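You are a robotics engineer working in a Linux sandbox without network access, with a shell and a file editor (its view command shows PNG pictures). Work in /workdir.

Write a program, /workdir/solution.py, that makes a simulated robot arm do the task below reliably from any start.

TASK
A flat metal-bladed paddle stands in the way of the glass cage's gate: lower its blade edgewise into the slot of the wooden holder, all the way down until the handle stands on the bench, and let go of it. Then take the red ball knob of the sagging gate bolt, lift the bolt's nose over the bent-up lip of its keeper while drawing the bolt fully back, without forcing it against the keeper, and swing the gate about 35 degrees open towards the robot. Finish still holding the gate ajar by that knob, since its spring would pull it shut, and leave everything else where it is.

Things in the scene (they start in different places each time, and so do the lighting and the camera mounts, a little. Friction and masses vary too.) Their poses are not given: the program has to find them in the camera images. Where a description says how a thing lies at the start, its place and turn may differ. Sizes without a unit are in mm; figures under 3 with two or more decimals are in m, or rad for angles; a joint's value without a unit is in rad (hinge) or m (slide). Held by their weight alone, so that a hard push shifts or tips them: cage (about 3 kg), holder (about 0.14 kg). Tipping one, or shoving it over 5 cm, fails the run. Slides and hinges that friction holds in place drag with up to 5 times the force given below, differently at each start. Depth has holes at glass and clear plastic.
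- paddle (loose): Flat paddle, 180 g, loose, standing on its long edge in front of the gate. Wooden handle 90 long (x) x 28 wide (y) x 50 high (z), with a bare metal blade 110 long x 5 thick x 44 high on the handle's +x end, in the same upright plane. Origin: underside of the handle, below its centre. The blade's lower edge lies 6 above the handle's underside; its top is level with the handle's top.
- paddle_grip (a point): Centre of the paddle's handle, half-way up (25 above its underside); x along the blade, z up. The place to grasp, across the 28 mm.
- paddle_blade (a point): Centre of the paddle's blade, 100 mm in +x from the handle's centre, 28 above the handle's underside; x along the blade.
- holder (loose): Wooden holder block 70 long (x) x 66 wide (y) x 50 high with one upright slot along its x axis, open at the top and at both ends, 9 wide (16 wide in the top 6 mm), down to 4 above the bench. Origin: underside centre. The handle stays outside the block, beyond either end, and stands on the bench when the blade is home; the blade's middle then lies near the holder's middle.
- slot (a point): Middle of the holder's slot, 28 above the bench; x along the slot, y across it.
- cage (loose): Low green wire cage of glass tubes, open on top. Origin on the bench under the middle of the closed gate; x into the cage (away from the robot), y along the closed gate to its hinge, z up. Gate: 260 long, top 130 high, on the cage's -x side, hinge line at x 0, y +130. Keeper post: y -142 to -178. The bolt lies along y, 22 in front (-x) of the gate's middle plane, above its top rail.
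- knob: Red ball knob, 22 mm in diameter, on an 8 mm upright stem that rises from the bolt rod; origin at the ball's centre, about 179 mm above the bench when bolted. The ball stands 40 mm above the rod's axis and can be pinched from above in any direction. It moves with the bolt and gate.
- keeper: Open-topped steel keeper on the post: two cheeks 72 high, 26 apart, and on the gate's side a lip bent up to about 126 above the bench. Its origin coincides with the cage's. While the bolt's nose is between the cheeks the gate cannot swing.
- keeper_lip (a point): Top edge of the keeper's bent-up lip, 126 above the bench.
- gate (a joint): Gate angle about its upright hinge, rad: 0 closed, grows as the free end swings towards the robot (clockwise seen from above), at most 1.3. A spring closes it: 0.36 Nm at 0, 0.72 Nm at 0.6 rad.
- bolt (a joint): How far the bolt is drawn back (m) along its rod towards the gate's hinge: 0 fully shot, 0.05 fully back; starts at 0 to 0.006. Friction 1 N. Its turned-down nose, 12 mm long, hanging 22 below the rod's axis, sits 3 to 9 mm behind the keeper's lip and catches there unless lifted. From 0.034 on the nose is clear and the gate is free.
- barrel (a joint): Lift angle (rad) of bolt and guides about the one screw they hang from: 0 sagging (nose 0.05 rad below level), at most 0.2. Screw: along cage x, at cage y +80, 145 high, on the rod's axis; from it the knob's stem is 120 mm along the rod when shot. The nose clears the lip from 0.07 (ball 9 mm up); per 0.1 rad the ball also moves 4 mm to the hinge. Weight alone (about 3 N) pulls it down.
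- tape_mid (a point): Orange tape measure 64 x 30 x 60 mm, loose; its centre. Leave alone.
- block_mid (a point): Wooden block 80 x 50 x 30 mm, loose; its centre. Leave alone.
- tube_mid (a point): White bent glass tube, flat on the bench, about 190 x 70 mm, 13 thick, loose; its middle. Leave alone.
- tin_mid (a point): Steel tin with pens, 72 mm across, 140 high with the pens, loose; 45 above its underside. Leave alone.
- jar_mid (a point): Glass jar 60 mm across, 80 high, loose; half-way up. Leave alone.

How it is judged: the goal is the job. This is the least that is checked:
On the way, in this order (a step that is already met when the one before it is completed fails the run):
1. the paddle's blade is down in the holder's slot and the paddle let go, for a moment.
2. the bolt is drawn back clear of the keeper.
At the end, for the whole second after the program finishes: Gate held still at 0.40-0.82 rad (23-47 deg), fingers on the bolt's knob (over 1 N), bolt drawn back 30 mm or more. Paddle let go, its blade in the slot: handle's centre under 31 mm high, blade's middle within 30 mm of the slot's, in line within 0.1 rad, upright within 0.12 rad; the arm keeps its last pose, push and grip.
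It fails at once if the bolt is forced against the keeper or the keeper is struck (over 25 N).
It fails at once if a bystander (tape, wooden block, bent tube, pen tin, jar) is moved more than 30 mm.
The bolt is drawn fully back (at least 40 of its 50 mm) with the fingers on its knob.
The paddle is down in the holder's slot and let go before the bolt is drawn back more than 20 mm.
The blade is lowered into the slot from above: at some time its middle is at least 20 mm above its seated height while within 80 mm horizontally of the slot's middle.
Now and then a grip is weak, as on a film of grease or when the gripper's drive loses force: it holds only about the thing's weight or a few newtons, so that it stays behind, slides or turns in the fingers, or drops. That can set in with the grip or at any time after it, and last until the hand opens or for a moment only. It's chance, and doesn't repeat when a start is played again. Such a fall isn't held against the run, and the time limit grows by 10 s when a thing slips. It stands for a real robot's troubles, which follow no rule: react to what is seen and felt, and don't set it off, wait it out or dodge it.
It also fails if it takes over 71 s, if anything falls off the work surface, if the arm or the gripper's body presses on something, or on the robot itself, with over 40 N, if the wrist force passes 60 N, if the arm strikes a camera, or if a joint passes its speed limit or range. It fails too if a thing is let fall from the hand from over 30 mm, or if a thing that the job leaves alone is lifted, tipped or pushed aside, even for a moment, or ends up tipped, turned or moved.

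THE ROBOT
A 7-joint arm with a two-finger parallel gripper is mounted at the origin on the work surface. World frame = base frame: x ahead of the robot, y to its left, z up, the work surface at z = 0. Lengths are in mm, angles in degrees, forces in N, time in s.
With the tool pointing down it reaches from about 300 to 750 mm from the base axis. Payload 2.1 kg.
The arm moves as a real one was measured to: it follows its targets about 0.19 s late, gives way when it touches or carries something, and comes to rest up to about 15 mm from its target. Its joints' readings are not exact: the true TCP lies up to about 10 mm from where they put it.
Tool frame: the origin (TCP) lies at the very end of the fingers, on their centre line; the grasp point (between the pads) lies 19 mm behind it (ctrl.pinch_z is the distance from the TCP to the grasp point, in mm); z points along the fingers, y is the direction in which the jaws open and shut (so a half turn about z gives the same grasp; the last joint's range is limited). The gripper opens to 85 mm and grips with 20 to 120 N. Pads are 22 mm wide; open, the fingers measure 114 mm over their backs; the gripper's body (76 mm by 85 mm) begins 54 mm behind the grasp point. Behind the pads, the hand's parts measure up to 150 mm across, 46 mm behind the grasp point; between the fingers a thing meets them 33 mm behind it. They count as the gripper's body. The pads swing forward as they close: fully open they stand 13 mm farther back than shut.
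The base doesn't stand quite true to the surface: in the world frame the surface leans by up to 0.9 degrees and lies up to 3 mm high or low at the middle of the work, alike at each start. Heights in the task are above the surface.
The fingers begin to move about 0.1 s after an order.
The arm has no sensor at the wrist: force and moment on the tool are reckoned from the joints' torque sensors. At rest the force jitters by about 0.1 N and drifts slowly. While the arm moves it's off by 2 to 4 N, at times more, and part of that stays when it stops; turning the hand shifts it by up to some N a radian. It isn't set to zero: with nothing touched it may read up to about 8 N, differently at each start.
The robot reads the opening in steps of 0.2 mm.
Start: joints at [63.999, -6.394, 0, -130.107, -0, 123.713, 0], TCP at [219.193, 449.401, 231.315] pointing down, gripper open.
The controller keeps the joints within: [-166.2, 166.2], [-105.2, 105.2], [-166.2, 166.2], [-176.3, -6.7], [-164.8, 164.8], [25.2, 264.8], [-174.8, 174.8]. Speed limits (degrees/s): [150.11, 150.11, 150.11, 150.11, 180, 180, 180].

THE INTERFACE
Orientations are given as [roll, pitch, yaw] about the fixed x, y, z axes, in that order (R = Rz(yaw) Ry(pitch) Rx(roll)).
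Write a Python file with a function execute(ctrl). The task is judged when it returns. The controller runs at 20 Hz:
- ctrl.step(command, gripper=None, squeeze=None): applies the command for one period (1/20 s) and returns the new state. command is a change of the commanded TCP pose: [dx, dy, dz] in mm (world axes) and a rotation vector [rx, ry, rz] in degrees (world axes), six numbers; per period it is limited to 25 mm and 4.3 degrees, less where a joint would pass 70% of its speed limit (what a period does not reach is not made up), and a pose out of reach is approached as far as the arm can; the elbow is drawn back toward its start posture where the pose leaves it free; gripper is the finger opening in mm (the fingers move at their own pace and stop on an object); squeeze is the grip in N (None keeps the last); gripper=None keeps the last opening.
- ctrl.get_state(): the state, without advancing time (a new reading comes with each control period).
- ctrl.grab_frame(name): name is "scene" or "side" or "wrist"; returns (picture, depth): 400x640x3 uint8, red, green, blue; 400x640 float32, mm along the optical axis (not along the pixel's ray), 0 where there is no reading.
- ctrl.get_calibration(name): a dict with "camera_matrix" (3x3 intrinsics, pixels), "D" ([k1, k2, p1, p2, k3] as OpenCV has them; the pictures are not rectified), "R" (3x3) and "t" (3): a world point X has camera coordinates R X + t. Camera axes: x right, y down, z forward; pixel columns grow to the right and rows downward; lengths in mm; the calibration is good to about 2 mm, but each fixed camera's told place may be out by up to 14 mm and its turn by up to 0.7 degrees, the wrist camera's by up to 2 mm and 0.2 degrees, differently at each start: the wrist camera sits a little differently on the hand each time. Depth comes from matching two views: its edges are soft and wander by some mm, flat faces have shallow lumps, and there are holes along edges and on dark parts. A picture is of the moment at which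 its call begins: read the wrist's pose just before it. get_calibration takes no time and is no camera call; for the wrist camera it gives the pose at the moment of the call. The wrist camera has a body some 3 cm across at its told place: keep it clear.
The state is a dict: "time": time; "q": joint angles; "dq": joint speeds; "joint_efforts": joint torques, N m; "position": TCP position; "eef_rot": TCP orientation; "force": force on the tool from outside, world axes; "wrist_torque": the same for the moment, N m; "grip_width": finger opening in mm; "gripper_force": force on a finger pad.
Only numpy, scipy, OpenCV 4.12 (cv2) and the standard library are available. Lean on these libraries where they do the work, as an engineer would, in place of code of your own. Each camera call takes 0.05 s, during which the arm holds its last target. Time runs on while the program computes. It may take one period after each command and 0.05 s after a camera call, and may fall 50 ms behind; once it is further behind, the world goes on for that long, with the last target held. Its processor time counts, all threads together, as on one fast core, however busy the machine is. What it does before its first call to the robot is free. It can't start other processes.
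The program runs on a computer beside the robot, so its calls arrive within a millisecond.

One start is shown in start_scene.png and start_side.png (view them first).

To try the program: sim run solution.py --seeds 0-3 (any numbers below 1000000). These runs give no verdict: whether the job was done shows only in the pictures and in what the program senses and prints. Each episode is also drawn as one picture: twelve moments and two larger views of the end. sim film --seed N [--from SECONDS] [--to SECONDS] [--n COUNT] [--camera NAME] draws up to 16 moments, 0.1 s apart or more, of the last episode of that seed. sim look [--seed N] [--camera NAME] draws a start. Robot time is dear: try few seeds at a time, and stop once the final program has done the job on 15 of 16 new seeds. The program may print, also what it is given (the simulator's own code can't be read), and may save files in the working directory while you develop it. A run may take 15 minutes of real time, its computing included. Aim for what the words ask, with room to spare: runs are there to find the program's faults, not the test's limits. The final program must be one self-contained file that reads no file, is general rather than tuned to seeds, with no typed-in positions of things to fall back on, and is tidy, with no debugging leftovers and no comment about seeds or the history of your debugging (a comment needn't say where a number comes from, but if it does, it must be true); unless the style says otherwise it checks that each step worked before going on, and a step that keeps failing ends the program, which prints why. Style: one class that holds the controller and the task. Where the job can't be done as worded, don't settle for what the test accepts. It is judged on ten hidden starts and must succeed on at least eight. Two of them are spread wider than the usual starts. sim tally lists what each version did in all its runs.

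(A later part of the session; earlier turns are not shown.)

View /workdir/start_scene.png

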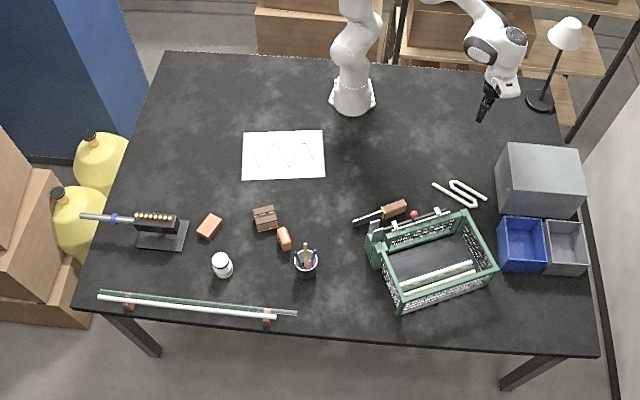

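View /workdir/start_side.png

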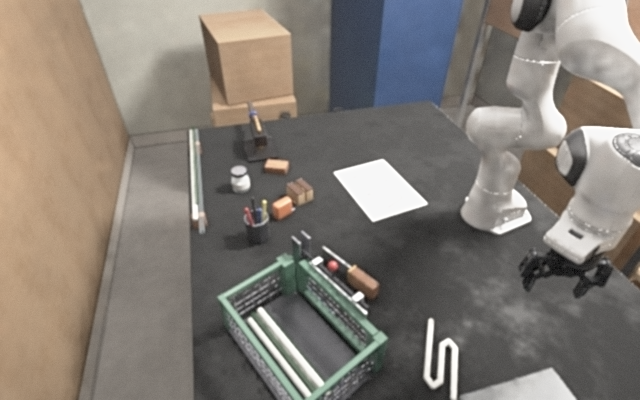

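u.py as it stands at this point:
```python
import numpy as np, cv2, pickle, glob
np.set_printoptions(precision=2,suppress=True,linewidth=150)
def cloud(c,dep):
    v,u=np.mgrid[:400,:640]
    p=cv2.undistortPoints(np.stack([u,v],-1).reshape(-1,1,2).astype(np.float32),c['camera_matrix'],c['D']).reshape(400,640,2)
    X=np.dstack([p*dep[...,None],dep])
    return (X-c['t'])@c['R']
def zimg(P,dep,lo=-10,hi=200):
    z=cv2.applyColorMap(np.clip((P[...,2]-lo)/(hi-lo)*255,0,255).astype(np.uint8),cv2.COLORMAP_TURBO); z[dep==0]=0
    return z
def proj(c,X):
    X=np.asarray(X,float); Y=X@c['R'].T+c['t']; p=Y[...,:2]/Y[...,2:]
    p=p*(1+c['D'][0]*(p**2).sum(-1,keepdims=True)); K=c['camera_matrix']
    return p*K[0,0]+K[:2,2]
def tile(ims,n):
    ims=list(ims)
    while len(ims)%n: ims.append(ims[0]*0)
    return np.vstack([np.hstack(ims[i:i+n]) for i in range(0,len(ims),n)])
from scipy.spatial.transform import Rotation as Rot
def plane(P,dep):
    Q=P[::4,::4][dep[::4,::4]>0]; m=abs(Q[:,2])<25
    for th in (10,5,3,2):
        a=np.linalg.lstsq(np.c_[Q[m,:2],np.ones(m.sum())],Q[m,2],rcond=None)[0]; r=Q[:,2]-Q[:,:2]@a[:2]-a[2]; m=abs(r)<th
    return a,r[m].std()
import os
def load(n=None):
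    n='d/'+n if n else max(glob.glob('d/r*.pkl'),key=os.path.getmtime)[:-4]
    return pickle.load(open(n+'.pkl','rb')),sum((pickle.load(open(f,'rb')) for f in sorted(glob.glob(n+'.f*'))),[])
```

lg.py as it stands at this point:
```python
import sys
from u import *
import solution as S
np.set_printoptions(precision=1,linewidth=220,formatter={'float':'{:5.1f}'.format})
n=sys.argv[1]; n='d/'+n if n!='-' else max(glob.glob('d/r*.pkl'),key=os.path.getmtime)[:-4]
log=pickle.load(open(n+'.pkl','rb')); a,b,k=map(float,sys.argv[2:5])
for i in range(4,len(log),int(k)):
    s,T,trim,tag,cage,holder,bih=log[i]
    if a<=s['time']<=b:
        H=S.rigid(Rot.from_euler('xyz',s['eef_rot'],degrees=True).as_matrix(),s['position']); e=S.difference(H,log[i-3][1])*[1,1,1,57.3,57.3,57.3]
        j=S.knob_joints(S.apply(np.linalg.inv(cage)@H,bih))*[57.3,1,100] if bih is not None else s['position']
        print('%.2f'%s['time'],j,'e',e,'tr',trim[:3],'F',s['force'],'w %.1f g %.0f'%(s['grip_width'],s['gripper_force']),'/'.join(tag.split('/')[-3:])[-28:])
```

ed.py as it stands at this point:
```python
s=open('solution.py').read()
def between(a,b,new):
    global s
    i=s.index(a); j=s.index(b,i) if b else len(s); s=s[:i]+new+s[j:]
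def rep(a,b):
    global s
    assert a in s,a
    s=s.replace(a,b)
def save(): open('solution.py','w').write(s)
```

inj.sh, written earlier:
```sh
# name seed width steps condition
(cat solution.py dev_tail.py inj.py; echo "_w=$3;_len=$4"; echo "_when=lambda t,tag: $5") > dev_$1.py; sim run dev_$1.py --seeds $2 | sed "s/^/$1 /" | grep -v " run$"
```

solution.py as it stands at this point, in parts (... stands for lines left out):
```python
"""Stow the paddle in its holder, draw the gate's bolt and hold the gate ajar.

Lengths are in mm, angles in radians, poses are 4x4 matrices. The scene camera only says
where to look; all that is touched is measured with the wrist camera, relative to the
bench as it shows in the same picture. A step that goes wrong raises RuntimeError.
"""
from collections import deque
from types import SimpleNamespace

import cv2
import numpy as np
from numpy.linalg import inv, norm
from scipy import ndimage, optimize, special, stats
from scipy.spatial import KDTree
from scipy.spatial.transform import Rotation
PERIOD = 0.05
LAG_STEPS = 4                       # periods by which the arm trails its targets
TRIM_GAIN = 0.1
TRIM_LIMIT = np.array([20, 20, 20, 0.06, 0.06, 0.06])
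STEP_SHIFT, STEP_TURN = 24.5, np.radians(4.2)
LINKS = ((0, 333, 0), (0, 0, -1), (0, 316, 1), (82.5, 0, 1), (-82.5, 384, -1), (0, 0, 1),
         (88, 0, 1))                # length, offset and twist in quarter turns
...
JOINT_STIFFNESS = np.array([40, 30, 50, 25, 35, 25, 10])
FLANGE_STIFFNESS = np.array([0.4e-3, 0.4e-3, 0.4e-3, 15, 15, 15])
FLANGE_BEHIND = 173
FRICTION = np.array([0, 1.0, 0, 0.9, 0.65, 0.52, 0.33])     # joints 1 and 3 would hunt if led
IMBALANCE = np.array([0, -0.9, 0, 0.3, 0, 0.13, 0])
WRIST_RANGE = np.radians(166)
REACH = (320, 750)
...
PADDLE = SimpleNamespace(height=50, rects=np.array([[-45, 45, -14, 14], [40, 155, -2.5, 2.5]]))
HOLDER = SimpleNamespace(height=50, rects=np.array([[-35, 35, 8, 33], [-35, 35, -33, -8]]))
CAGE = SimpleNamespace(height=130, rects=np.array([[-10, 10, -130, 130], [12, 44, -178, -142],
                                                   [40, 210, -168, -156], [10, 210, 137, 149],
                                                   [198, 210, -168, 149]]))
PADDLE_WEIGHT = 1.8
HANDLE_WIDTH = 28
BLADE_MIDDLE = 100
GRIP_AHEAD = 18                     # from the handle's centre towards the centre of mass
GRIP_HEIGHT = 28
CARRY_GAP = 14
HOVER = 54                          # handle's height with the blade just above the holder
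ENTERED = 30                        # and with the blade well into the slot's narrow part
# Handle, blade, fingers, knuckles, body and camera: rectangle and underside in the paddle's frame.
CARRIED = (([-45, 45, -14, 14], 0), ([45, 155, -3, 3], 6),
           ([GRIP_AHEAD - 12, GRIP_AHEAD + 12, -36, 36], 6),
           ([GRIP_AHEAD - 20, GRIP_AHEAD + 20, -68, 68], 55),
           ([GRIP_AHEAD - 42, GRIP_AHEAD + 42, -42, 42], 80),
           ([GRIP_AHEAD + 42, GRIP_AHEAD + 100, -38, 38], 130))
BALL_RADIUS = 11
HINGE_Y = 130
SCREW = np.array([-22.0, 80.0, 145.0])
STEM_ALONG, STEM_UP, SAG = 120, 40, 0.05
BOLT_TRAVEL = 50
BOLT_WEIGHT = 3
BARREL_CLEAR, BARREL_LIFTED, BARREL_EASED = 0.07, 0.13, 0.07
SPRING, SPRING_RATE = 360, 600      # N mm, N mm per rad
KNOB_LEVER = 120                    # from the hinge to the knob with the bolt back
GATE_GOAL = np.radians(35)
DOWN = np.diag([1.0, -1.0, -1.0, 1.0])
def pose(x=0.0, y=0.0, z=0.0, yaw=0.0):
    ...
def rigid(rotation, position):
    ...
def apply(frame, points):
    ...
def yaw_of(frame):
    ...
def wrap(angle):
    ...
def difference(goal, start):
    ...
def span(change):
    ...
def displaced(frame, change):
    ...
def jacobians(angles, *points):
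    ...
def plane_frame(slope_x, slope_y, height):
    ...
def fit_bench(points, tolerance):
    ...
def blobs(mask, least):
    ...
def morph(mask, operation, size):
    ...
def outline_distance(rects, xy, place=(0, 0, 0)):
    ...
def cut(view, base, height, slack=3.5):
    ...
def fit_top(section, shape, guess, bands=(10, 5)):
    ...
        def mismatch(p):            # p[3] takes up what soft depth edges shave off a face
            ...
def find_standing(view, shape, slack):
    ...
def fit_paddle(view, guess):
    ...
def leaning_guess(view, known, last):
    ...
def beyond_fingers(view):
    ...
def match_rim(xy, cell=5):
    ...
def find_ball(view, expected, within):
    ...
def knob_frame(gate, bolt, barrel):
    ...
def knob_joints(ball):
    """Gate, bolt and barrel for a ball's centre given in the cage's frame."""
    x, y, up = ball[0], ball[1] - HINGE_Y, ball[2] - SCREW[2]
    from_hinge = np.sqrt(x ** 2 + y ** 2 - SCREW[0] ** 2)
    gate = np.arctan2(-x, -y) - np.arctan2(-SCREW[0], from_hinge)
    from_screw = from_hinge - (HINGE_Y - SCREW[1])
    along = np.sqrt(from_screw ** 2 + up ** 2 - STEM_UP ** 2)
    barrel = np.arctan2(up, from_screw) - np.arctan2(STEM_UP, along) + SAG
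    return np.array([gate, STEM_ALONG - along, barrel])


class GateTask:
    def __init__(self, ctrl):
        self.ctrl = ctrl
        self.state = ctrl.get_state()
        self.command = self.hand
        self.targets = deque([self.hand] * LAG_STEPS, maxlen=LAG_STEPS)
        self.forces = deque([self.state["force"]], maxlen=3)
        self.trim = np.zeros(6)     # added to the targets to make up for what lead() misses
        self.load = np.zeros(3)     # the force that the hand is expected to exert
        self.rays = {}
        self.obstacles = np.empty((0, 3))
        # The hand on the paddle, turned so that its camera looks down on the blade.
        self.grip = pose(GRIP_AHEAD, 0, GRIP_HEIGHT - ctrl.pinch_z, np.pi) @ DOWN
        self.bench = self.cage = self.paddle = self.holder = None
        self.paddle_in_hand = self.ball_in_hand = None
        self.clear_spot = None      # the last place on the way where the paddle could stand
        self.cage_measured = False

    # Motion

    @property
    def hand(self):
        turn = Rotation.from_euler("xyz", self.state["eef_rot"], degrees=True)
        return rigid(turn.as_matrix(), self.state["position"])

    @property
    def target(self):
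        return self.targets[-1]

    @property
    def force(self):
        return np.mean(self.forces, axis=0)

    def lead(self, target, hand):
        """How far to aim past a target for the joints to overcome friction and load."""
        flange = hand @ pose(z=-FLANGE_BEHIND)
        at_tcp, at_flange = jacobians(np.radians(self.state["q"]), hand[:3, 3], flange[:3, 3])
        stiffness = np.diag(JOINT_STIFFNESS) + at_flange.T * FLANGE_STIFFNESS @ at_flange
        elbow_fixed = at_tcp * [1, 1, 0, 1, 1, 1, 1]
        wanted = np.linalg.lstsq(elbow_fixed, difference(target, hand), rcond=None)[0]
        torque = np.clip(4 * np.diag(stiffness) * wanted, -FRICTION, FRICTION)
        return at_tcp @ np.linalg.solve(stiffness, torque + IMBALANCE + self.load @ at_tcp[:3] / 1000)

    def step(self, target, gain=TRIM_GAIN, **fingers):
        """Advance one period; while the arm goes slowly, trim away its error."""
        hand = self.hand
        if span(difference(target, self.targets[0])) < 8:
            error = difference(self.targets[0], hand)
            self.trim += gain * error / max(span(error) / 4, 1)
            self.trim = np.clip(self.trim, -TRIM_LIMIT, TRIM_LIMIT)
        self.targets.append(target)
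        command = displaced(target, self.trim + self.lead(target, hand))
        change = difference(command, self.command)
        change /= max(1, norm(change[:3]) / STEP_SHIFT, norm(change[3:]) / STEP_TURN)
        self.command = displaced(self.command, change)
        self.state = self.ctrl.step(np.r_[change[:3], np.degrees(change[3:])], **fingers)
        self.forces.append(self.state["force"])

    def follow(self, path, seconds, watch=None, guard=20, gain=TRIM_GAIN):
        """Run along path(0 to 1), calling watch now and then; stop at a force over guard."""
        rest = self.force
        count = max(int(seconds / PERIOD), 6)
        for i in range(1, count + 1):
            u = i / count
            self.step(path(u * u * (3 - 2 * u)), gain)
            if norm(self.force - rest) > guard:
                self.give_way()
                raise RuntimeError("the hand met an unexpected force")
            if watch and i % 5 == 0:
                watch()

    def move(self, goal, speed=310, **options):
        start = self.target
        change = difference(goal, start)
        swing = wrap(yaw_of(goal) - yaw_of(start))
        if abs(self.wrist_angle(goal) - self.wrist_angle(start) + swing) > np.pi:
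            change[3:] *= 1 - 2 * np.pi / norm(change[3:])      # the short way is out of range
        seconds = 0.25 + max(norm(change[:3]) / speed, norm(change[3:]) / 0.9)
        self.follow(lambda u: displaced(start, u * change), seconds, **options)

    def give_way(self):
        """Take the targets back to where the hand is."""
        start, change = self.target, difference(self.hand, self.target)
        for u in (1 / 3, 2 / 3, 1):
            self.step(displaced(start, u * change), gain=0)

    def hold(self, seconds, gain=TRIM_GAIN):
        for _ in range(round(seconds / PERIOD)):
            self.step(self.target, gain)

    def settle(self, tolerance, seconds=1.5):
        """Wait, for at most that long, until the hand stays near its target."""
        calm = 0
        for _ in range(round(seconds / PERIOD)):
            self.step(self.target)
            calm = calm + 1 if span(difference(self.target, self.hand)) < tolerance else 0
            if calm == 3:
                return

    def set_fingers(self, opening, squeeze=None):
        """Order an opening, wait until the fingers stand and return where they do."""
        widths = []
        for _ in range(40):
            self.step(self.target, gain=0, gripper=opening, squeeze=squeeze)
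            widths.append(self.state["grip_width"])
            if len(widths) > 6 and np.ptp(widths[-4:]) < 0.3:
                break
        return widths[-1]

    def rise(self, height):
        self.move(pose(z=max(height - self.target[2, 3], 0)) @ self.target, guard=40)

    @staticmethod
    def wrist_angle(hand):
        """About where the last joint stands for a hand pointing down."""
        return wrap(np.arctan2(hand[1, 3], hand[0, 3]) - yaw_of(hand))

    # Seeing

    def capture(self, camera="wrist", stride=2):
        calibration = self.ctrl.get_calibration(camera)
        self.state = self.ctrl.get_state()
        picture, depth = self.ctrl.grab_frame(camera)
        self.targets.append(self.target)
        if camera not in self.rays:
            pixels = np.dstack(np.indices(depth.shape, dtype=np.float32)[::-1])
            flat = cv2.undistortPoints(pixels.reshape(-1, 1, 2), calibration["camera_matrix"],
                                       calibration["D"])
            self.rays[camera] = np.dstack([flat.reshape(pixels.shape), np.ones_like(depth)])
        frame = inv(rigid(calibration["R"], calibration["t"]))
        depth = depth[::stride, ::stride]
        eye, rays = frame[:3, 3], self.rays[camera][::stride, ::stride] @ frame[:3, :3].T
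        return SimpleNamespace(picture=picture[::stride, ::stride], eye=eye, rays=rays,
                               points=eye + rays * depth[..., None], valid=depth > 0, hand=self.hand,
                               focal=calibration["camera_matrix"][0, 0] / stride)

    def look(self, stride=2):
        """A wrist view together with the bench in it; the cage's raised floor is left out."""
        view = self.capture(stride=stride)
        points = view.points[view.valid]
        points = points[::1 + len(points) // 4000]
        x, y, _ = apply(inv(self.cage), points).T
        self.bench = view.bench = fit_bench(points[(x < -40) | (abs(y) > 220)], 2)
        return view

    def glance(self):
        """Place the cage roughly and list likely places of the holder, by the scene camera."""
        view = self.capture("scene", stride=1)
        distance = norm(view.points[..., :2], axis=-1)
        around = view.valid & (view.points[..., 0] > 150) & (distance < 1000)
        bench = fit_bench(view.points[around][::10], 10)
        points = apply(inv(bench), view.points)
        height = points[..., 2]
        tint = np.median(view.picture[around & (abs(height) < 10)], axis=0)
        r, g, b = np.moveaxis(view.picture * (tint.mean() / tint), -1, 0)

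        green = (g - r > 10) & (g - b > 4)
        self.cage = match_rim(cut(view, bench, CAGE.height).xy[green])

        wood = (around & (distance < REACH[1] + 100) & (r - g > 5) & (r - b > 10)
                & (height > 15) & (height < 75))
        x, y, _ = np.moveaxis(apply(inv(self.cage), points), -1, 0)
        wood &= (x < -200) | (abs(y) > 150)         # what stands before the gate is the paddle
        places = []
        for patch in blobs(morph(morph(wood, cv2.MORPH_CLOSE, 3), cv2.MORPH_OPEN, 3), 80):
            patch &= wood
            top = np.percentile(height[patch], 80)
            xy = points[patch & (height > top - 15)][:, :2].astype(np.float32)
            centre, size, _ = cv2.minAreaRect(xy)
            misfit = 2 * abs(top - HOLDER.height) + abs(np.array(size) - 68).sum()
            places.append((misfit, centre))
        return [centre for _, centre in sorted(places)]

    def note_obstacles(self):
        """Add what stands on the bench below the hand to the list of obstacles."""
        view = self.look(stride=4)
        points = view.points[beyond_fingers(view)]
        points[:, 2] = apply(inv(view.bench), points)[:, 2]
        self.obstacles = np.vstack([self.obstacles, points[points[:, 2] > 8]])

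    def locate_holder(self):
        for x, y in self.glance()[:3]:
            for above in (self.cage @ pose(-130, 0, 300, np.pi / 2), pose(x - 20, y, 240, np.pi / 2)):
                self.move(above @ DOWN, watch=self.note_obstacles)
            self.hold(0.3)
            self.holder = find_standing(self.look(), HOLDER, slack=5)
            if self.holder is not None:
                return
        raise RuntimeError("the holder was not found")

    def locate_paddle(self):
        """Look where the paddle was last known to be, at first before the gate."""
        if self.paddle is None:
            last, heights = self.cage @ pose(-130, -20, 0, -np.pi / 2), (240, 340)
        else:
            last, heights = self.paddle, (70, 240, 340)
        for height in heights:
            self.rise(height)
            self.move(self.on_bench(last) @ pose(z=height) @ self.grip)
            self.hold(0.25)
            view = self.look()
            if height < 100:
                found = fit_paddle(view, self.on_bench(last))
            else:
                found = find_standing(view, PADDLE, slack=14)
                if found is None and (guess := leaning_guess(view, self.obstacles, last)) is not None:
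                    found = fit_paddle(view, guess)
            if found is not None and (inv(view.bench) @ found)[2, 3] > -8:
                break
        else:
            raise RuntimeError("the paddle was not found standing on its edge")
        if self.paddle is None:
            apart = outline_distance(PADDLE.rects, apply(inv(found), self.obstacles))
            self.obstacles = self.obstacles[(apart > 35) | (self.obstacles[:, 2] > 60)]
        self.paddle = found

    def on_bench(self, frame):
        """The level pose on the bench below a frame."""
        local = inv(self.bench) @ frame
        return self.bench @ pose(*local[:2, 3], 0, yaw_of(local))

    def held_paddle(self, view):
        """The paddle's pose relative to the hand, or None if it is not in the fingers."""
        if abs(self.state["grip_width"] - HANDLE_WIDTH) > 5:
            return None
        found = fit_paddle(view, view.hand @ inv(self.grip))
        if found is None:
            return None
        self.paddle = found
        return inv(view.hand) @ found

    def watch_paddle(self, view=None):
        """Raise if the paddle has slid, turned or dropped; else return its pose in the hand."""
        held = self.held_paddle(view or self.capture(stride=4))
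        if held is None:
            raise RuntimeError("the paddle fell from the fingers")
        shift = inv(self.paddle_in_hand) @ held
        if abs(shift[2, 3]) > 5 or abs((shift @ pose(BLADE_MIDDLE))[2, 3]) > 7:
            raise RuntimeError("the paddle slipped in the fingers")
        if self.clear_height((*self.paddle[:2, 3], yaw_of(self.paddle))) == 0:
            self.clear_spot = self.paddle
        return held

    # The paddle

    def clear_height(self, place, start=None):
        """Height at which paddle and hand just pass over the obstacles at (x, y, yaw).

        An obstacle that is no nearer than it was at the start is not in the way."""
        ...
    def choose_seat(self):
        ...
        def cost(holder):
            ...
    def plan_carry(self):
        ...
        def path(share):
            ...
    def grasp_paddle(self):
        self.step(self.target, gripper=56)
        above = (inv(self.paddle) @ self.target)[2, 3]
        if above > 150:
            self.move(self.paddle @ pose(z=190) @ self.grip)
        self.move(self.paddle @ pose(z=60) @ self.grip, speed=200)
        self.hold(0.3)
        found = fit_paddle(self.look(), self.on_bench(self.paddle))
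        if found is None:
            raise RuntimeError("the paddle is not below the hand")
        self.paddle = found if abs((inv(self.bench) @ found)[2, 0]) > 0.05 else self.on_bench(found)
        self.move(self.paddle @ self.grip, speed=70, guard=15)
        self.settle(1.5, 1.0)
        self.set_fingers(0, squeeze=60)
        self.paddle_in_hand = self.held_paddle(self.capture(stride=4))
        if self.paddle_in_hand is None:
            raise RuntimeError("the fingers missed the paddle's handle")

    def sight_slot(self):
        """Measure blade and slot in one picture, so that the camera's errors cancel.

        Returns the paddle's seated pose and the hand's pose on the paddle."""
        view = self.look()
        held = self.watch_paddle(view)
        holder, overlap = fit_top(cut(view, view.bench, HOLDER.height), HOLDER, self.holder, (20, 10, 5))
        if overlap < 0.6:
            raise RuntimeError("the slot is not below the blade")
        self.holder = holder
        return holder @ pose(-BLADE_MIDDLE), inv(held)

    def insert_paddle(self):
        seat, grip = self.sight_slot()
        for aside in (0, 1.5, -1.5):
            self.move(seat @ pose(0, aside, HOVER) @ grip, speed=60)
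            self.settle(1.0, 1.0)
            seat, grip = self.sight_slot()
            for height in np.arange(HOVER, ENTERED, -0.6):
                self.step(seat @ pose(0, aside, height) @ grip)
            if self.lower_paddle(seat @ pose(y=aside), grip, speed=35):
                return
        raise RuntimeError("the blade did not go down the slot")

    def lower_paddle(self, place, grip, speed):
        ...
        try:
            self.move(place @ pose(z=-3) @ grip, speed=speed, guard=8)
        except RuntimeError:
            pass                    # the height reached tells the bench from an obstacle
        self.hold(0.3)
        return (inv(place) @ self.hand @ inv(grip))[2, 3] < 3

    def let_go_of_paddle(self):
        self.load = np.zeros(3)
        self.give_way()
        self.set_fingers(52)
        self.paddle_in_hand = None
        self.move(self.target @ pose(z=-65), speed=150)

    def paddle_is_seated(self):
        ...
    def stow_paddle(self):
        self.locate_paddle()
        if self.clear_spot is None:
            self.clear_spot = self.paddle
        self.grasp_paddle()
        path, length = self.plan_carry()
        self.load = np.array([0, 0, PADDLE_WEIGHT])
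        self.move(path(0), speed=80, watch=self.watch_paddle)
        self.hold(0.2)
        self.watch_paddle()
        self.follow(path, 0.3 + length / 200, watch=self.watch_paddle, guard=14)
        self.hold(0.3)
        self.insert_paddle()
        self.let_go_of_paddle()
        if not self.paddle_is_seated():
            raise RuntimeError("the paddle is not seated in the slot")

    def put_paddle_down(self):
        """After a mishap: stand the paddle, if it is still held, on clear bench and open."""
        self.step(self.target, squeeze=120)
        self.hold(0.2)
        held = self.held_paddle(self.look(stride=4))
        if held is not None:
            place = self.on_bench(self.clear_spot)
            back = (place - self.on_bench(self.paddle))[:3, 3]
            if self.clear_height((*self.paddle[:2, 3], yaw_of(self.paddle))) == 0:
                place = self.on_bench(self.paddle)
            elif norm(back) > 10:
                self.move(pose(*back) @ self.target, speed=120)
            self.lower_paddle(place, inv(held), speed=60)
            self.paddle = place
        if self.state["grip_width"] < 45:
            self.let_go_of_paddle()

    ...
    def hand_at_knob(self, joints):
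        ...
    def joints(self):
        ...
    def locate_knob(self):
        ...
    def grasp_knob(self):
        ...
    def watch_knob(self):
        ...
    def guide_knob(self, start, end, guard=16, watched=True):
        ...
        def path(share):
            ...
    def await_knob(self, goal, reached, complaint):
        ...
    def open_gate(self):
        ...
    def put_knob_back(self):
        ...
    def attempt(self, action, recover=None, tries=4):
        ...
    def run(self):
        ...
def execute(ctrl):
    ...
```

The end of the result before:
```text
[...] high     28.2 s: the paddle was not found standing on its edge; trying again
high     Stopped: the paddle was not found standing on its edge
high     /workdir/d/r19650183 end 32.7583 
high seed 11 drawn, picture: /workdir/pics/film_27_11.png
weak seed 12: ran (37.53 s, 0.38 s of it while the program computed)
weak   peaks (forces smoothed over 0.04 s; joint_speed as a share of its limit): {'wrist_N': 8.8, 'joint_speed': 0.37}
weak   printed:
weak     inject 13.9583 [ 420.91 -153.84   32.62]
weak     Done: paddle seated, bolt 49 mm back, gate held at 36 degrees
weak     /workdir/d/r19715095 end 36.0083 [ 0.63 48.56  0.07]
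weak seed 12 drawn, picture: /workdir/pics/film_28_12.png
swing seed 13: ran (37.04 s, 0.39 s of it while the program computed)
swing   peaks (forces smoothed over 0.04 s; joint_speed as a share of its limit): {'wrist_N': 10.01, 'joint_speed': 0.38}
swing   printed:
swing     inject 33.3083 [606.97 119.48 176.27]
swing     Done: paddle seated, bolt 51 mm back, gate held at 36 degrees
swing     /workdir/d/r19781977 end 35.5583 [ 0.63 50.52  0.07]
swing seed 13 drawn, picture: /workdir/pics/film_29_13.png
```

```bash
cd /workdir; cat > fr.py <<'E'
import sys
from u import *
log,fr=load(sys.argv[1]); ims=[]
for t in map(float,sys.argv[2:]):
    f=min(fr,key=lambda f:abs(f[3]['time']-t)); ims.append(cv2.putText(cv2.resize(f[1][...,::-1],None,fx=.75,fy=.75),'%.1f %s'%(f[3]['time'],f[4][-45:]),(3,15),0,.45,(0,255,255)))
cv2.imwrite('m.png',tile(ims,3))
E
python3 fr.py r19650183 15.7 16 16.3 19 20 21.5 22.5 23.7; awk '$1>15.5&&$1<24' d/r19650183.txt; echo; awk '$1>11&&$1<31' d/r19588031.txt | grep -v fit_top; python3 lg.py r19588031 20.5 25 2 | cut -c1-180;  python3 lg.py r19715095 14 15 5
```

View /workdir/m.png

```text
15.73 fit_top ([ 483.83 -259.48   65.69    0.74   -1.04  -89.14], 0.91)
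15.73 held_paddle [  18.82   -0.89    9.93 -180.     -0.33  179.65]
16.03 fit_top ([ 486.41 -301.2    29.62    0.6   -14.08  -89.35], 0.91)
16.03 held_paddle [  13.43   -0.67   45.59 -179.97   12.43 -179.86]
16.33 fit_top ([ 487.91 -304.38   20.22    0.07  -20.6   -87.76], 0.91)
16.33 held_paddle [ 27.92  -1.09  57.36 179.57  18.87 178.68]
18.58 lower_paddle True
19.38 set_fingers 51.94
20.03 put_paddle_down 
21.23 fit_top ([ 482.53 -171.55  -18.25    1.06   -0.77  -89.47], 0.08)
22.58 fit_top ([ 668.05 -255.69   10.01   -1.21    0.89   77.32], 0.53)
22.58 fit_top ([ 685.7  -263.17   10.46    0.96    1.16  170.56], 0.31)
22.65 fit_top ([ 669.84 -256.69   10.06    1.32   -0.72 -110.22], 0.57)
22.65 fit_top ([ 658.63 -259.78    9.93   -0.97   -1.15   -8.82], 0.33)
22.65 find_standing 
22.65 leaning_guess 
23.75 fit_top ([ 668.22 -259.28   10.92   -1.36    0.8    69.43], 0.54)
23.75 fit_top ([ 682.98 -274.48   11.5     0.84    1.33  161.08], 0.29)
23.82 fit_top ([ 668.81 -259.29   10.93    1.35   -0.8  -110.4 ], 0.55)
23.82 fit_top ([ 655.39 -264.8    10.81   -0.82   -1.34  -19.57], 0.29)
23.82 find_standing 
23.82 leaning_guess 

11.24 held_paddle [  20.55    0.81    9.32 -180.     -0.27  179.54]
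11.54 held_paddle [  20.56    0.93    9.2  -180.     -0.39  179.62]
11.84 held_paddle [  24.64    1.75   21.03  179.94   -1.06 -176.65]
12.14 held_paddle [  27.07    2.62   22.84  179.94   -1.09 -177.  ]
12.74 lower_paddle True
13.34 set_fingers 51.94
13.99 put_paddle_down 
14.89 locate_paddle 
17.79 set_fingers 27.39
17.84 held_paddle [  19.35    0.96    9.65 -180.     -0.32  179.66]
17.84 grasp_paddle 
17.89 plan_carry (, 310.70)
18.19 held_paddle [  19.15    0.85    9.81 -180.     -0.26  179.55]
18.59 held_paddle [  19.18    0.67    9.74 -180.     -0.25  179.47]
18.89 held_paddle [  19.      1.02    9.66 -180.     -0.35  179.69]
19.19 held_paddle [  19.35    1.09    9.59 -180.     -0.39  179.72]
19.49 held_paddle [  19.39    1.1     9.65 -180.     -0.41  179.73]
19.79 held_paddle [  19.27    0.75    9.6  -180.     -0.38  179.5 ]
20.09 held_paddle [  19.36    1.18    9.63 -180.     -0.45  179.84]
20.39 held_paddle [  19.43    0.93    9.68 -180.     -0.36  179.62]
20.69 held_paddle [  19.      0.75    9.7  -180.     -0.33  179.52]
21.14 held_paddle [  19.8     0.83   11.61 -180.     -0.75  179.7 ]
21.14 sight_slot ([ 469.68 -136.04    2.24    1.45   -0.71  -96.29], [ 19.64  -0.93  11.87 180.     0.75 179.7 ])
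22.29 held_paddle [  20.23    0.65   15.41 -179.99   -1.53  179.59]
22.59 held_paddle [  20.38    0.54   15.59 -179.99   -1.51  179.52]
24.74 lower_paddle True
25.34 set_fingers 51.94
25.99 put_paddle_down 
26.89 locate_paddle 
29.74 set_fingers 27.39
29.79 held_paddle [  19.81    0.87    9.84 -180.     -0.36  179.69]
29.79 grasp_paddle 
29.85 plan_carry (, 309.91)
30.15 held_paddle [  19.83    0.95    9.79 -180.     -0.36  179.71]
30.55 held_paddle [  19.88    0.61    9.88 -180.     -0.32  179.44]
30.85 held_paddle [  19.7     0.97    9.95 -180.     -0.31  179.75]
20.54 [439.2 -141.3  75.3] e [ -2.6   3.9   5.4  -0.1  -0.5  -0.3] tr [  0.4   0.3   0.4] F [ -0.6   3.2   1.4] w 27.4 g 59 stow_paddle/follow
20.64 [447.6 -148.2  76.0] e [ -5.8   3.9   5.9  -0.3  -0.5  -0.2] tr [  0.4   0.3   0.4] F [ -1.3   2.1  -0.9] w 27.4 g 59 stow_paddle/follow
20.79 [459.2 -156.3  74.7] e [ -2.7   0.4   4.4  -0.4  -0.3  -0.3] tr [  0.7   0.2   0.1] F [  0.7   1.5  -0.8] w 27.4 g 59 stow_paddle/follow
20.89 [463.9 -159.0  72.9] e [ -2.5   0.2   2.5  -0.4  -0.2  -0.3] tr [  1.3   0.0  -0.4] F [  0.7   1.7  -0.5] w 27.4 g 59 stow_paddle/hold
20.99 [466.5 -159.9  71.2] e [ -0.4  -0.3   0.7  -0.4  -0.0  -0.2] tr [  1.7   0.0  -0.8] F [  0.0   2.6   0.6] w 27.4 g 59 stow_paddle/hold
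21.09 [467.8 -159.9  69.9] e [  0.8  -0.4  -0.5  -0.3   0.1  -0.2] tr [  1.7   0.1  -0.9] F [ -1.2   2.5   0.6] w 27.9 g 15 stow_paddle/hold
21.24 [468.2 -159.5  69.5] e [  1.2   0.0  -1.0  -0.2   0.1  -0.1] tr [  1.5   0.1  -0.7] F [  0.0   1.2   0.2] w 27.2 g 63 insert_paddle/move/follow
21.34 [467.9 -159.1  69.3] e [  1.0   0.1  -1.0  -0.1   0.1  -0.1] tr [  1.3   0.1  -0.5] F [ -0.0   1.9  -0.4] w 27.2 g 63 insert_paddle/move/follow
21.44 [467.0 -157.8  68.8] e [  1.0  -0.8  -0.6   0.2   0.2  -0.2] tr [  1.1   0.1  -0.4] F [  1.2   1.1  -0.2] w 27.2 g 63 insert_paddle/move/follow
21.54 [465.9 -156.0  68.0] e [  0.7  -1.2  -0.4   0.4   0.2  -0.1] tr [  0.9   0.3  -0.3] F [  0.8   2.5   0.2] w 27.2 g 63 _paddle/insert_paddle/settle
21.64 [465.2 -154.4  67.6] e [  0.2   0.1  -0.7   0.4   0.2  -0.0] tr [  0.8   0.5  -0.2] F [ -0.1   2.3   1.7] w 27.2 g 63 _paddle/insert_paddle/settle
21.74 [464.8 -153.4  67.5] e [ -0.2   1.1  -0.8   0.3   0.2   0.1] tr [  0.7   0.4  -0.0] F [  1.5   1.0  -0.0] w 27.2 g 63 _paddle/insert_paddle/settle
21.84 [464.8 -152.9  67.7] e [ -0.3   1.5  -0.6   0.2   0.1   0.1] tr [  0.8   0.2   0.1] F [  1.0   1.0  -0.5] w 27.2 g 63 _paddle/insert_paddle/settle
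21.94 [464.9 -152.9  68.1] e [ -0.2   1.5  -0.2   0.2   0.1   0.1] tr [  0.8  -0.1   0.2] F [  1.0   1.2  -0.6] w 27.2 g 63 _paddle/insert_paddle/settle
22.04 [464.9 -153.2  68.1] e [ -0.2   1.2  -0.2   0.1   0.1   0.1] tr [  0.9  -0.4   0.3] F [  0.7   0.9  -0.2] w 27.2 g 63 _paddle/insert_paddle/settle
22.14 [464.7 -153.6  68.1] e [ -0.3   0.8  -0.3   0.1   0.1   0.1] tr [  0.9  -0.6   0.3] F [  0.8   1.0  -0.2] w 27.2 g 63 _paddle/insert_paddle/settle
22.24 [464.6 -153.8  68.1] e [ -0.4   0.6  -0.2   0.1   0.1   0.1] tr [  1.0  -0.8   0.4] F [  1.1   1.2  -0.3] w 27.2 g 63 _paddle/insert_paddle/settle
22.39 [464.6 -154.0  68.1] e [ -0.4   0.4  -0.2   0.1   0.1   0.0] tr [  1.1  -0.9   0.4] F [  1.0   2.0  -0.2] w 26.6 g 118 put_paddle_down/hold
22.49 [464.5 -154.1  68.0] e [ -0.5   0.3  -0.3   0.1   0.1   0.0] tr [  1.1  -1.0   0.5] F [  1.0   2.0   0.0] w 26.6 g 118 put_paddle_down/hold
22.64 [464.5 -154.3  68.0] e [ -0.6   0.1  -0.3   0.0   0.1   0.0] tr [  1.2  -1.0   0.5] F [  1.5   1.6   0.0] w 26.6 g 118 put_paddle_down/move/follow
22.74 [464.5 -154.2  68.0] e [ -0.5   0.3  -0.3   0.0   0.1   0.0] tr [  1.4  -1.1   0.6] F [  1.5   1.6  -0.3] w 26.6 g 118 put_paddle_down/move/follow
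22.84 [463.6 -153.6  68.0] e [  1.4  -0.7  -0.2   0.0  -0.0   0.0] tr [  1.4  -1.1   0.6] F [  0.5   1.3  -0.6] w 26.6 g 118 put_paddle_down/move/follow
22.94 [459.5 -151.4  67.3] e [  4.5  -2.5  -0.7  -0.1   0.0  -0.0] tr [  1.4  -1.1   0.6] F [  0.1   3.2  -0.1] w 26.6 g 118 put_paddle_down/move/follow
23.04 [451.9 -147.1  66.1] e [  7.0  -3.8  -1.5  -0.1   0.1  -0.0] tr [  1.4  -1.1   0.6] F [  1.5   0.4   0.5] w 26.6 g 118 put_paddle_down/move/follow
23.14 [441.8 -141.3  65.1] e [  8.4  -4.3  -2.2  -0.1   0.2  -0.0] tr [  1.4  -1.1   0.6] F [  1.8   2.5  -1.5] w 26.6 g 118 put_paddle_down/move/follow
23.24 [430.9 -135.1  64.5] e [  8.4  -4.2  -2.4  -0.0   0.3  -0.0] tr [  1.4  -1.1   0.6] F [  0.4   0.6  -1.4] w 26.6 g 118 put_paddle_down/move/follow
23.34 [420.7 -129.5  64.6] e [  7.1  -3.5  -2.0  -0.0   0.3  -0.0] tr [  1.4  -1.1   0.6] F [  1.7  -0.2  -0.4] w 26.6 g 118 put_paddle_down/move/follow
23.44 [413.0 -125.2  65.3] e [  4.6  -2.1  -1.2   0.0   0.2   0.0] tr [  0.7  -0.7   0.8] F [  0.5   1.5  -0.5] w 26.6 g 118 lower_paddle/move/follow
23.54 [408.9 -122.9  66.3] e [  1.2  -0.2   0.2   0.0   0.0   0.0] tr [  0.0  -0.5   0.9] F [  1.8   1.8   0.2] w 26.6 g 118 lower_paddle/move/follow
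23.64 [407.4 -122.0  65.9] e [ -0.3   0.7   2.1   0.0  -0.2  -0.0] tr [ -0.1  -0.4   0.9] F [  2.0   2.2   0.0] w 26.6 g 118 lower_paddle/move/follow
23.74 [407.0 -122.2  63.5] e [ -0.7   0.5   3.9  -0.1  -0.3  -0.0] tr [ -0.1  -0.4   0.9] F [  0.3   1.6  -0.9] w 26.6 g 118 lower_paddle/move/follow
23.84 [407.4 -122.7  59.5] e [ -0.4   0.1   5.6  -0.1  -0.3  -0.0] tr [ -0.1  -0.4   0.9] F [ -0.5   1.5   0.9] w 26.6 g 118 lower_paddle/move/follow
23.94 [407.6 -123.0  53.9] e [ -0.3  -0.2   6.6  -0.2  -0.4  -0.0] tr [ -0.1  -0.4   0.9] F [  0.3   2.9   1.8] w 26.6 g 118 lower_paddle/move/follow
24.04 [407.4 -123.1  47.0] e [ -0.6  -0.3   6.9  -0.2  -0.4  -0.0] tr [ -0.1  -0.4   0.9] F [  0.2   0.7   0.8] w 26.6 g 118 lower_paddle/move/follow
24.14 [407.0 -123.1  39.6] e [ -1.1  -0.2   6.6  -0.2  -0.3  -0.0] tr [ -0.1  -0.4   0.9] F [ -0.4   3.1   0.6] w 26.6 g 118 lower_paddle/move/follow
24.24 [406.5 -122.8  32.3] e [ -1.6   0.1   5.9  -0.2  -0.3  -0.0] tr [ -0.1  -0.4   0.9] F [  1.3   2.5   1.0] w 26.6 g 118 lower_paddle/move/follow
24.34 [406.4 -122.6  25.8] e [ -1.8   0.3   5.1  -0.2  -0.2  -0.0] tr [ -0.1  -0.4   0.9] F [ -0.2   3.3   0.8] w 26.6 g 118 lower_paddle/move/follow
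24.44 [406.5 -122.5  20.5] e [ -1.8   0.5   4.0  -0.1  -0.2  -0.0] tr [  0.2  -0.5   0.2] F [  1.9   2.0   1.0] w 26.6 g 118 lower_paddle/move/follow
24.54 [406.9 -122.7  16.8] e [ -1.4   0.3   2.7  -0.0  -0.2  -0.0] tr [  0.5  -0.6  -0.5] F [ -9.9   7.2  33.4] w 26.6 g 123 addle_down/lower_paddle/hold
24.64 [407.6 -122.6  17.2] e [ -0.7   0.3   3.4  -0.0  -0.2  -0.0] tr [  0.7  -0.6  -1.1] F [ -2.0   2.9   5.0] w 26.6 g 119 addle_down/lower_paddle/hold
24.74 [407.6 -122.7  17.2] e [ -0.8   0.3   3.4  -0.0  -0.2  -0.0] tr [  0.9  -0.7  -1.8] F [ -2.1   2.9   5.5] w 26.6 g 119 addle_down/lower_paddle/hold
24.84 [407.6 -122.6  17.1] e [ -0.8   0.3   3.3  -0.0  -0.2  -0.0] tr [  0.9  -0.7  -1.8] F [ -2.2   2.7   6.6] w 26.6 g 119 wn/let_go_of_paddle/give_way
24.94 [407.5 -122.7  17.1] e [ -0.6   0.2   2.1  -0.0  -0.1  -0.0] tr [  0.9  -0.7  -1.8] F [ -2.1   2.6   6.9] w 26.6 g 119 let_go_of_paddle/set_fingers
14.11 [435.4 -176.4  35.5] e [ -6.3   4.1   2.8  -0.5  -0.2  -0.3] tr [ -0.6   1.5   0.4] F [  2.3   1.3  -1.6] w 27.9 g 8 stow_paddle/follow
14.41 [454.8 -193.4  57.6] e [ -0.1   2.6  -2.2  -0.2  -0.2  -0.1] tr [ -0.6   1.5   0.4] F [  0.1   2.1  -2.3] w 27.9 g 7 stow_paddle/follow
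14.71 [473.4 -213.6  77.7] e [ -4.2   6.5   5.0  -0.1  -0.5  -0.2] tr [ -0.6   1.5   0.4] F [  0.9   1.8  -2.2] w 27.9 g 7 stow_paddle/follow
```

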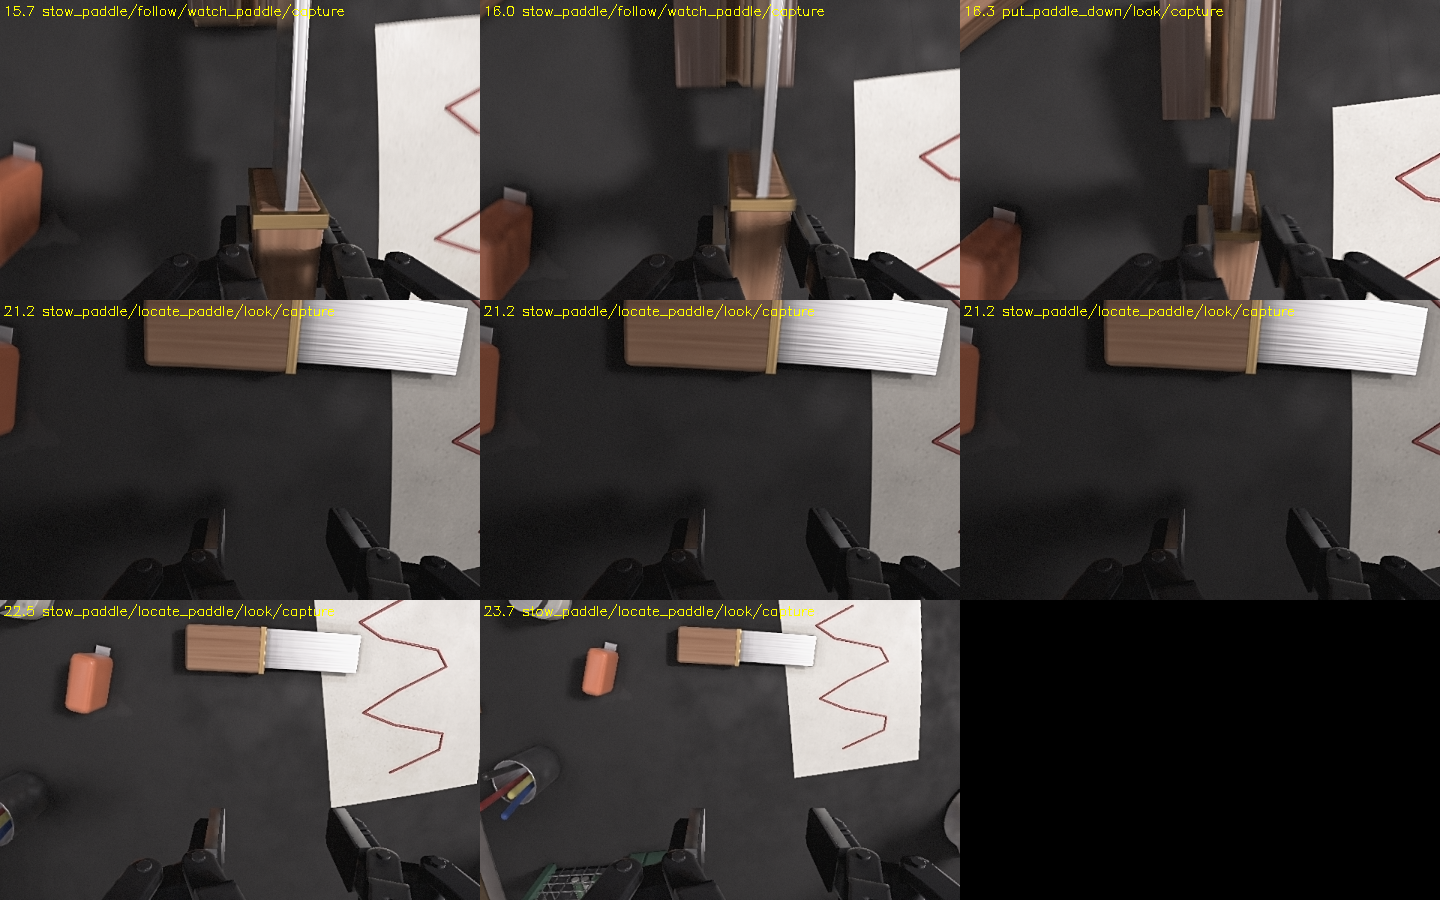

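```bash
cd /workdir; python3 - <<'E'
from ed import *
between("    def held_paddle","    # The paddle",'''    def held_paddle(self, view=None):
        """The paddle's pose relative to the hand, or None if it is not well in the fingers."""
        view = view or self.capture(stride=4)
        found = fit_paddle(view, view.hand @ inv(self.grip))
        if found is None:
            return None
        self.paddle = found
        x, _, z = (inv(found) @ view.hand)[:3, 3]
        pinched = abs(self.state["grip_width"] - HANDLE_WIDTH) < 3
        return inv(view.hand) @ found if pinched and abs(x) < 45 and z < PADDLE.height - 12 else None

    def check_held(self, view=None):
        held = self.held_paddle(view)
        if held is None:
            raise RuntimeError("the paddle is not in the fingers")
        return held

    def watch_paddle(self, view=None, slack=7):
        """Raise if the paddle has slid, turned or dropped; else return its pose in the hand."""
        held = self.check_held(view)
        shift = inv(self.paddle_in_hand) @ held
        if max(abs(shift[2, 3]), abs((shift @ pose(BLADE_TIP))[2, 3])) > slack:
            raise RuntimeError("the paddle slipped in the fingers")
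        if self.over_clear_bench():
            self.clear_spot = self.paddle
        return held

    def over_clear_bench(self):
        return self.clear_height((*self.paddle[:2, 3], yaw_of(self.paddle))) == 0

''')
rep("BLADE_MIDDLE = 100\n","BLADE_MIDDLE, BLADE_TIP = 100, 155\n")
rep("""        self.paddle_in_hand = self.held_paddle(self.capture(stride=4))
        if self.paddle_in_hand is None:
            raise RuntimeError("the fingers missed the paddle's handle")
""","""        self.paddle_in_hand = self.check_held()
""")
rep("held = self.watch_paddle(view)","held = self.watch_paddle(view, slack=20)")
rep("""            last, heights = self.cage @ pose(-130, -20, 0, -np.pi / 2), (240, 340)
        else:
            last, heights = self.paddle, (70, 240, 340)
        for height in heights:
            self.rise(height)
            self.move(self.on_bench(last) @ pose(z=height) @ self.grip)
""","""            last, views = self.cage @ pose(-130, 0, 0, -np.pi / 2), ((30, 240), (60, 360))
        else:
            last, views = self.paddle, ((0, 70), (30, 240), (60, 360))
        for ahead, height in views:
            self.rise(height)
            self.move(self.on_bench(last) @ pose(ahead, 0, height) @ self.grip)
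""")
rep("""        self.move(pose(z=max(height - self.target[2, 3], 0)) @ self.target, guard=40)""","""        if self.target[2, 3] < height - 10:
            self.move(pose(z=height - self.target[2, 3]) @ self.target)""")
between("            if self.lower_paddle(seat","    def let_go_of_paddle",'''            self.lower_paddle(seat @ pose(y=aside), grip, speed=45)
            self.held_paddle()
            if max((inv(seat) @ self.paddle @ pose(x))[2, 3] for x in (0, BLADE_MIDDLE)) < 4:
                return
            self.check_held()
        raise RuntimeError("the blade did not go down the slot")

    def lower_paddle(self, place, grip, speed):
        """Lower the paddle until it presses gently on the bench or on what is in its way."""
        with suppress(RuntimeError):
            self.move(place @ pose(z=4) @ grip, speed=speed, guard=8)
            self.move(place @ pose(z=-3) @ grip, speed=30, guard=8)
        self.hold(0.3)

''')
rep("from types import","from contextlib import suppress\nfrom types import")
rep("""        self.locate_paddle()
        if self.clear_spot""","""        if self.paddle is not None:         # a paddle that slipped may have slid home
            blade = inv(self.holder) @ self.paddle @ pose(BLADE_MIDDLE)
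            if norm(blade[:2, 3]) < 25 and self.paddle_is_seated():
                return
        self.locate_paddle()
        if self.clear_spot""")
rep("            if self.clear_height((*self.paddle[:2, 3], yaw_of(self.paddle))) == 0:\n","            if self.over_clear_bench():\n")
rep("""                self.move(pose(*back) @ self.target, speed=120)
            self.lower_paddle(place, inv(held), speed=60)
            self.paddle = place
""","""                self.move(pose(*back) @ self.target, speed=120, watch=self.check_held)
            self.lower_paddle(place, inv(self.check_held()), speed=60)
            self.paddle = place
""")
rep("""        held = self.held_paddle(self.look(stride=4))
        if held is not None:
""","""        if self.held_paddle(self.look(stride=4)) is not None:
""")
save()
E
rm d/r*
sh inj.sh high 11 30 6 "tag.endswith('stow_paddle/follow') and _dh(t)<130" &
sh inj.sh rise 14 28.3 999 "tag.endswith('stow_paddle/follow') and t.hand[2,3]>60" &
wait
sh inj.sh hover 15 28.3 999 "'insert_paddle/settle' in tag" 
sh inj.sh swing 13 60 8 "'guide' in tag and t.joints()[0]>0.3"
```

```text
rise seed 14: ran (28.76 s, 1.11 s of it while the program computed)
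rise   peaks (forces smoothed over 0.04 s; joint_speed as a share of its limit): {'wrist_N': 2.82, 'joint_speed': 0.48}
rise   printed:
rise     inject 12.975 [ 409.7  -139.2    64.24]
rise     13.2 s: the paddle is not in the fingers; trying again
rise     18.2 s: the paddle was not found standing on its edge; trying again
rise     23.7 s: the paddle is not below the hand; trying again
rise     Stopped: the paddle was not found standing on its edge
rise     /workdir/d/r19887866 end 27.2333 
rise seed 14 drawn, picture: /workdir/pics/film_31_14.png
high seed 11: ran (33.15 s, 1.25 s of it while the program computed)
high   peaks (forces smoothed over 0.04 s; joint_speed as a share of its limit): {'wrist_N': 5.77, 'joint_speed': 0.42}
high   printed:
high     inject 15.2917 [ 485.19 -291.66   75.79]
high     15.5 s: the paddle is not in the fingers; trying again
high     21.3 s: the paddle was not found standing on its edge; trying again
high     26.4 s: the paddle was not found standing on its edge; trying again
high     Stopped: the paddle was not found standing on its edge
high     /workdir/d/r19915611 end 31.5667 
high seed 11 drawn, picture: /workdir/pics/film_30_11.png
hover seed 15: ran (31.04 s, 0.24 s of it while the program computed)
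hover   peaks (forces smoothed over 0.04 s; joint_speed as a share of its limit): {'wrist_N': 8.15, 'joint_speed': 0.38}
hover   printed:
hover     inject 13.5333 [ 367.5  -161.68   69.15]
hover     13.8 s: the paddle is not in the fingers; trying again
hover     Done: paddle seated, bolt 48 mm back, gate held at 35 degrees
hover     /workdir/d/r19996972 end 29.6333 [ 0.61 47.96  0.08]
hover seed 15 drawn, picture: /workdir/pics/film_32_15.png
swing seed 13: ran (51.6 s, 0.45 s of it while the program computed)
swing   peaks (forces smoothed over 0.04 s; joint_speed as a share of its limit): {'wrist_N': 10.3, 'joint_speed': 0.39}
swing   printed:
swing     21.0 s: the paddle is not in the fingers; trying again
swing     inject 34.4 [596.64 126.81 175.62]
swing     35.2 s: the knob slipped in the fingers; trying again
swing     Done: paddle seated, bolt 50 mm back, gate held at 36 degrees
swing     /workdir/d/r20083197 end 50.05 [ 0.63 49.91  0.07]
swing seed 13 drawn, picture: /workdir/pics/film_33_13.png
```

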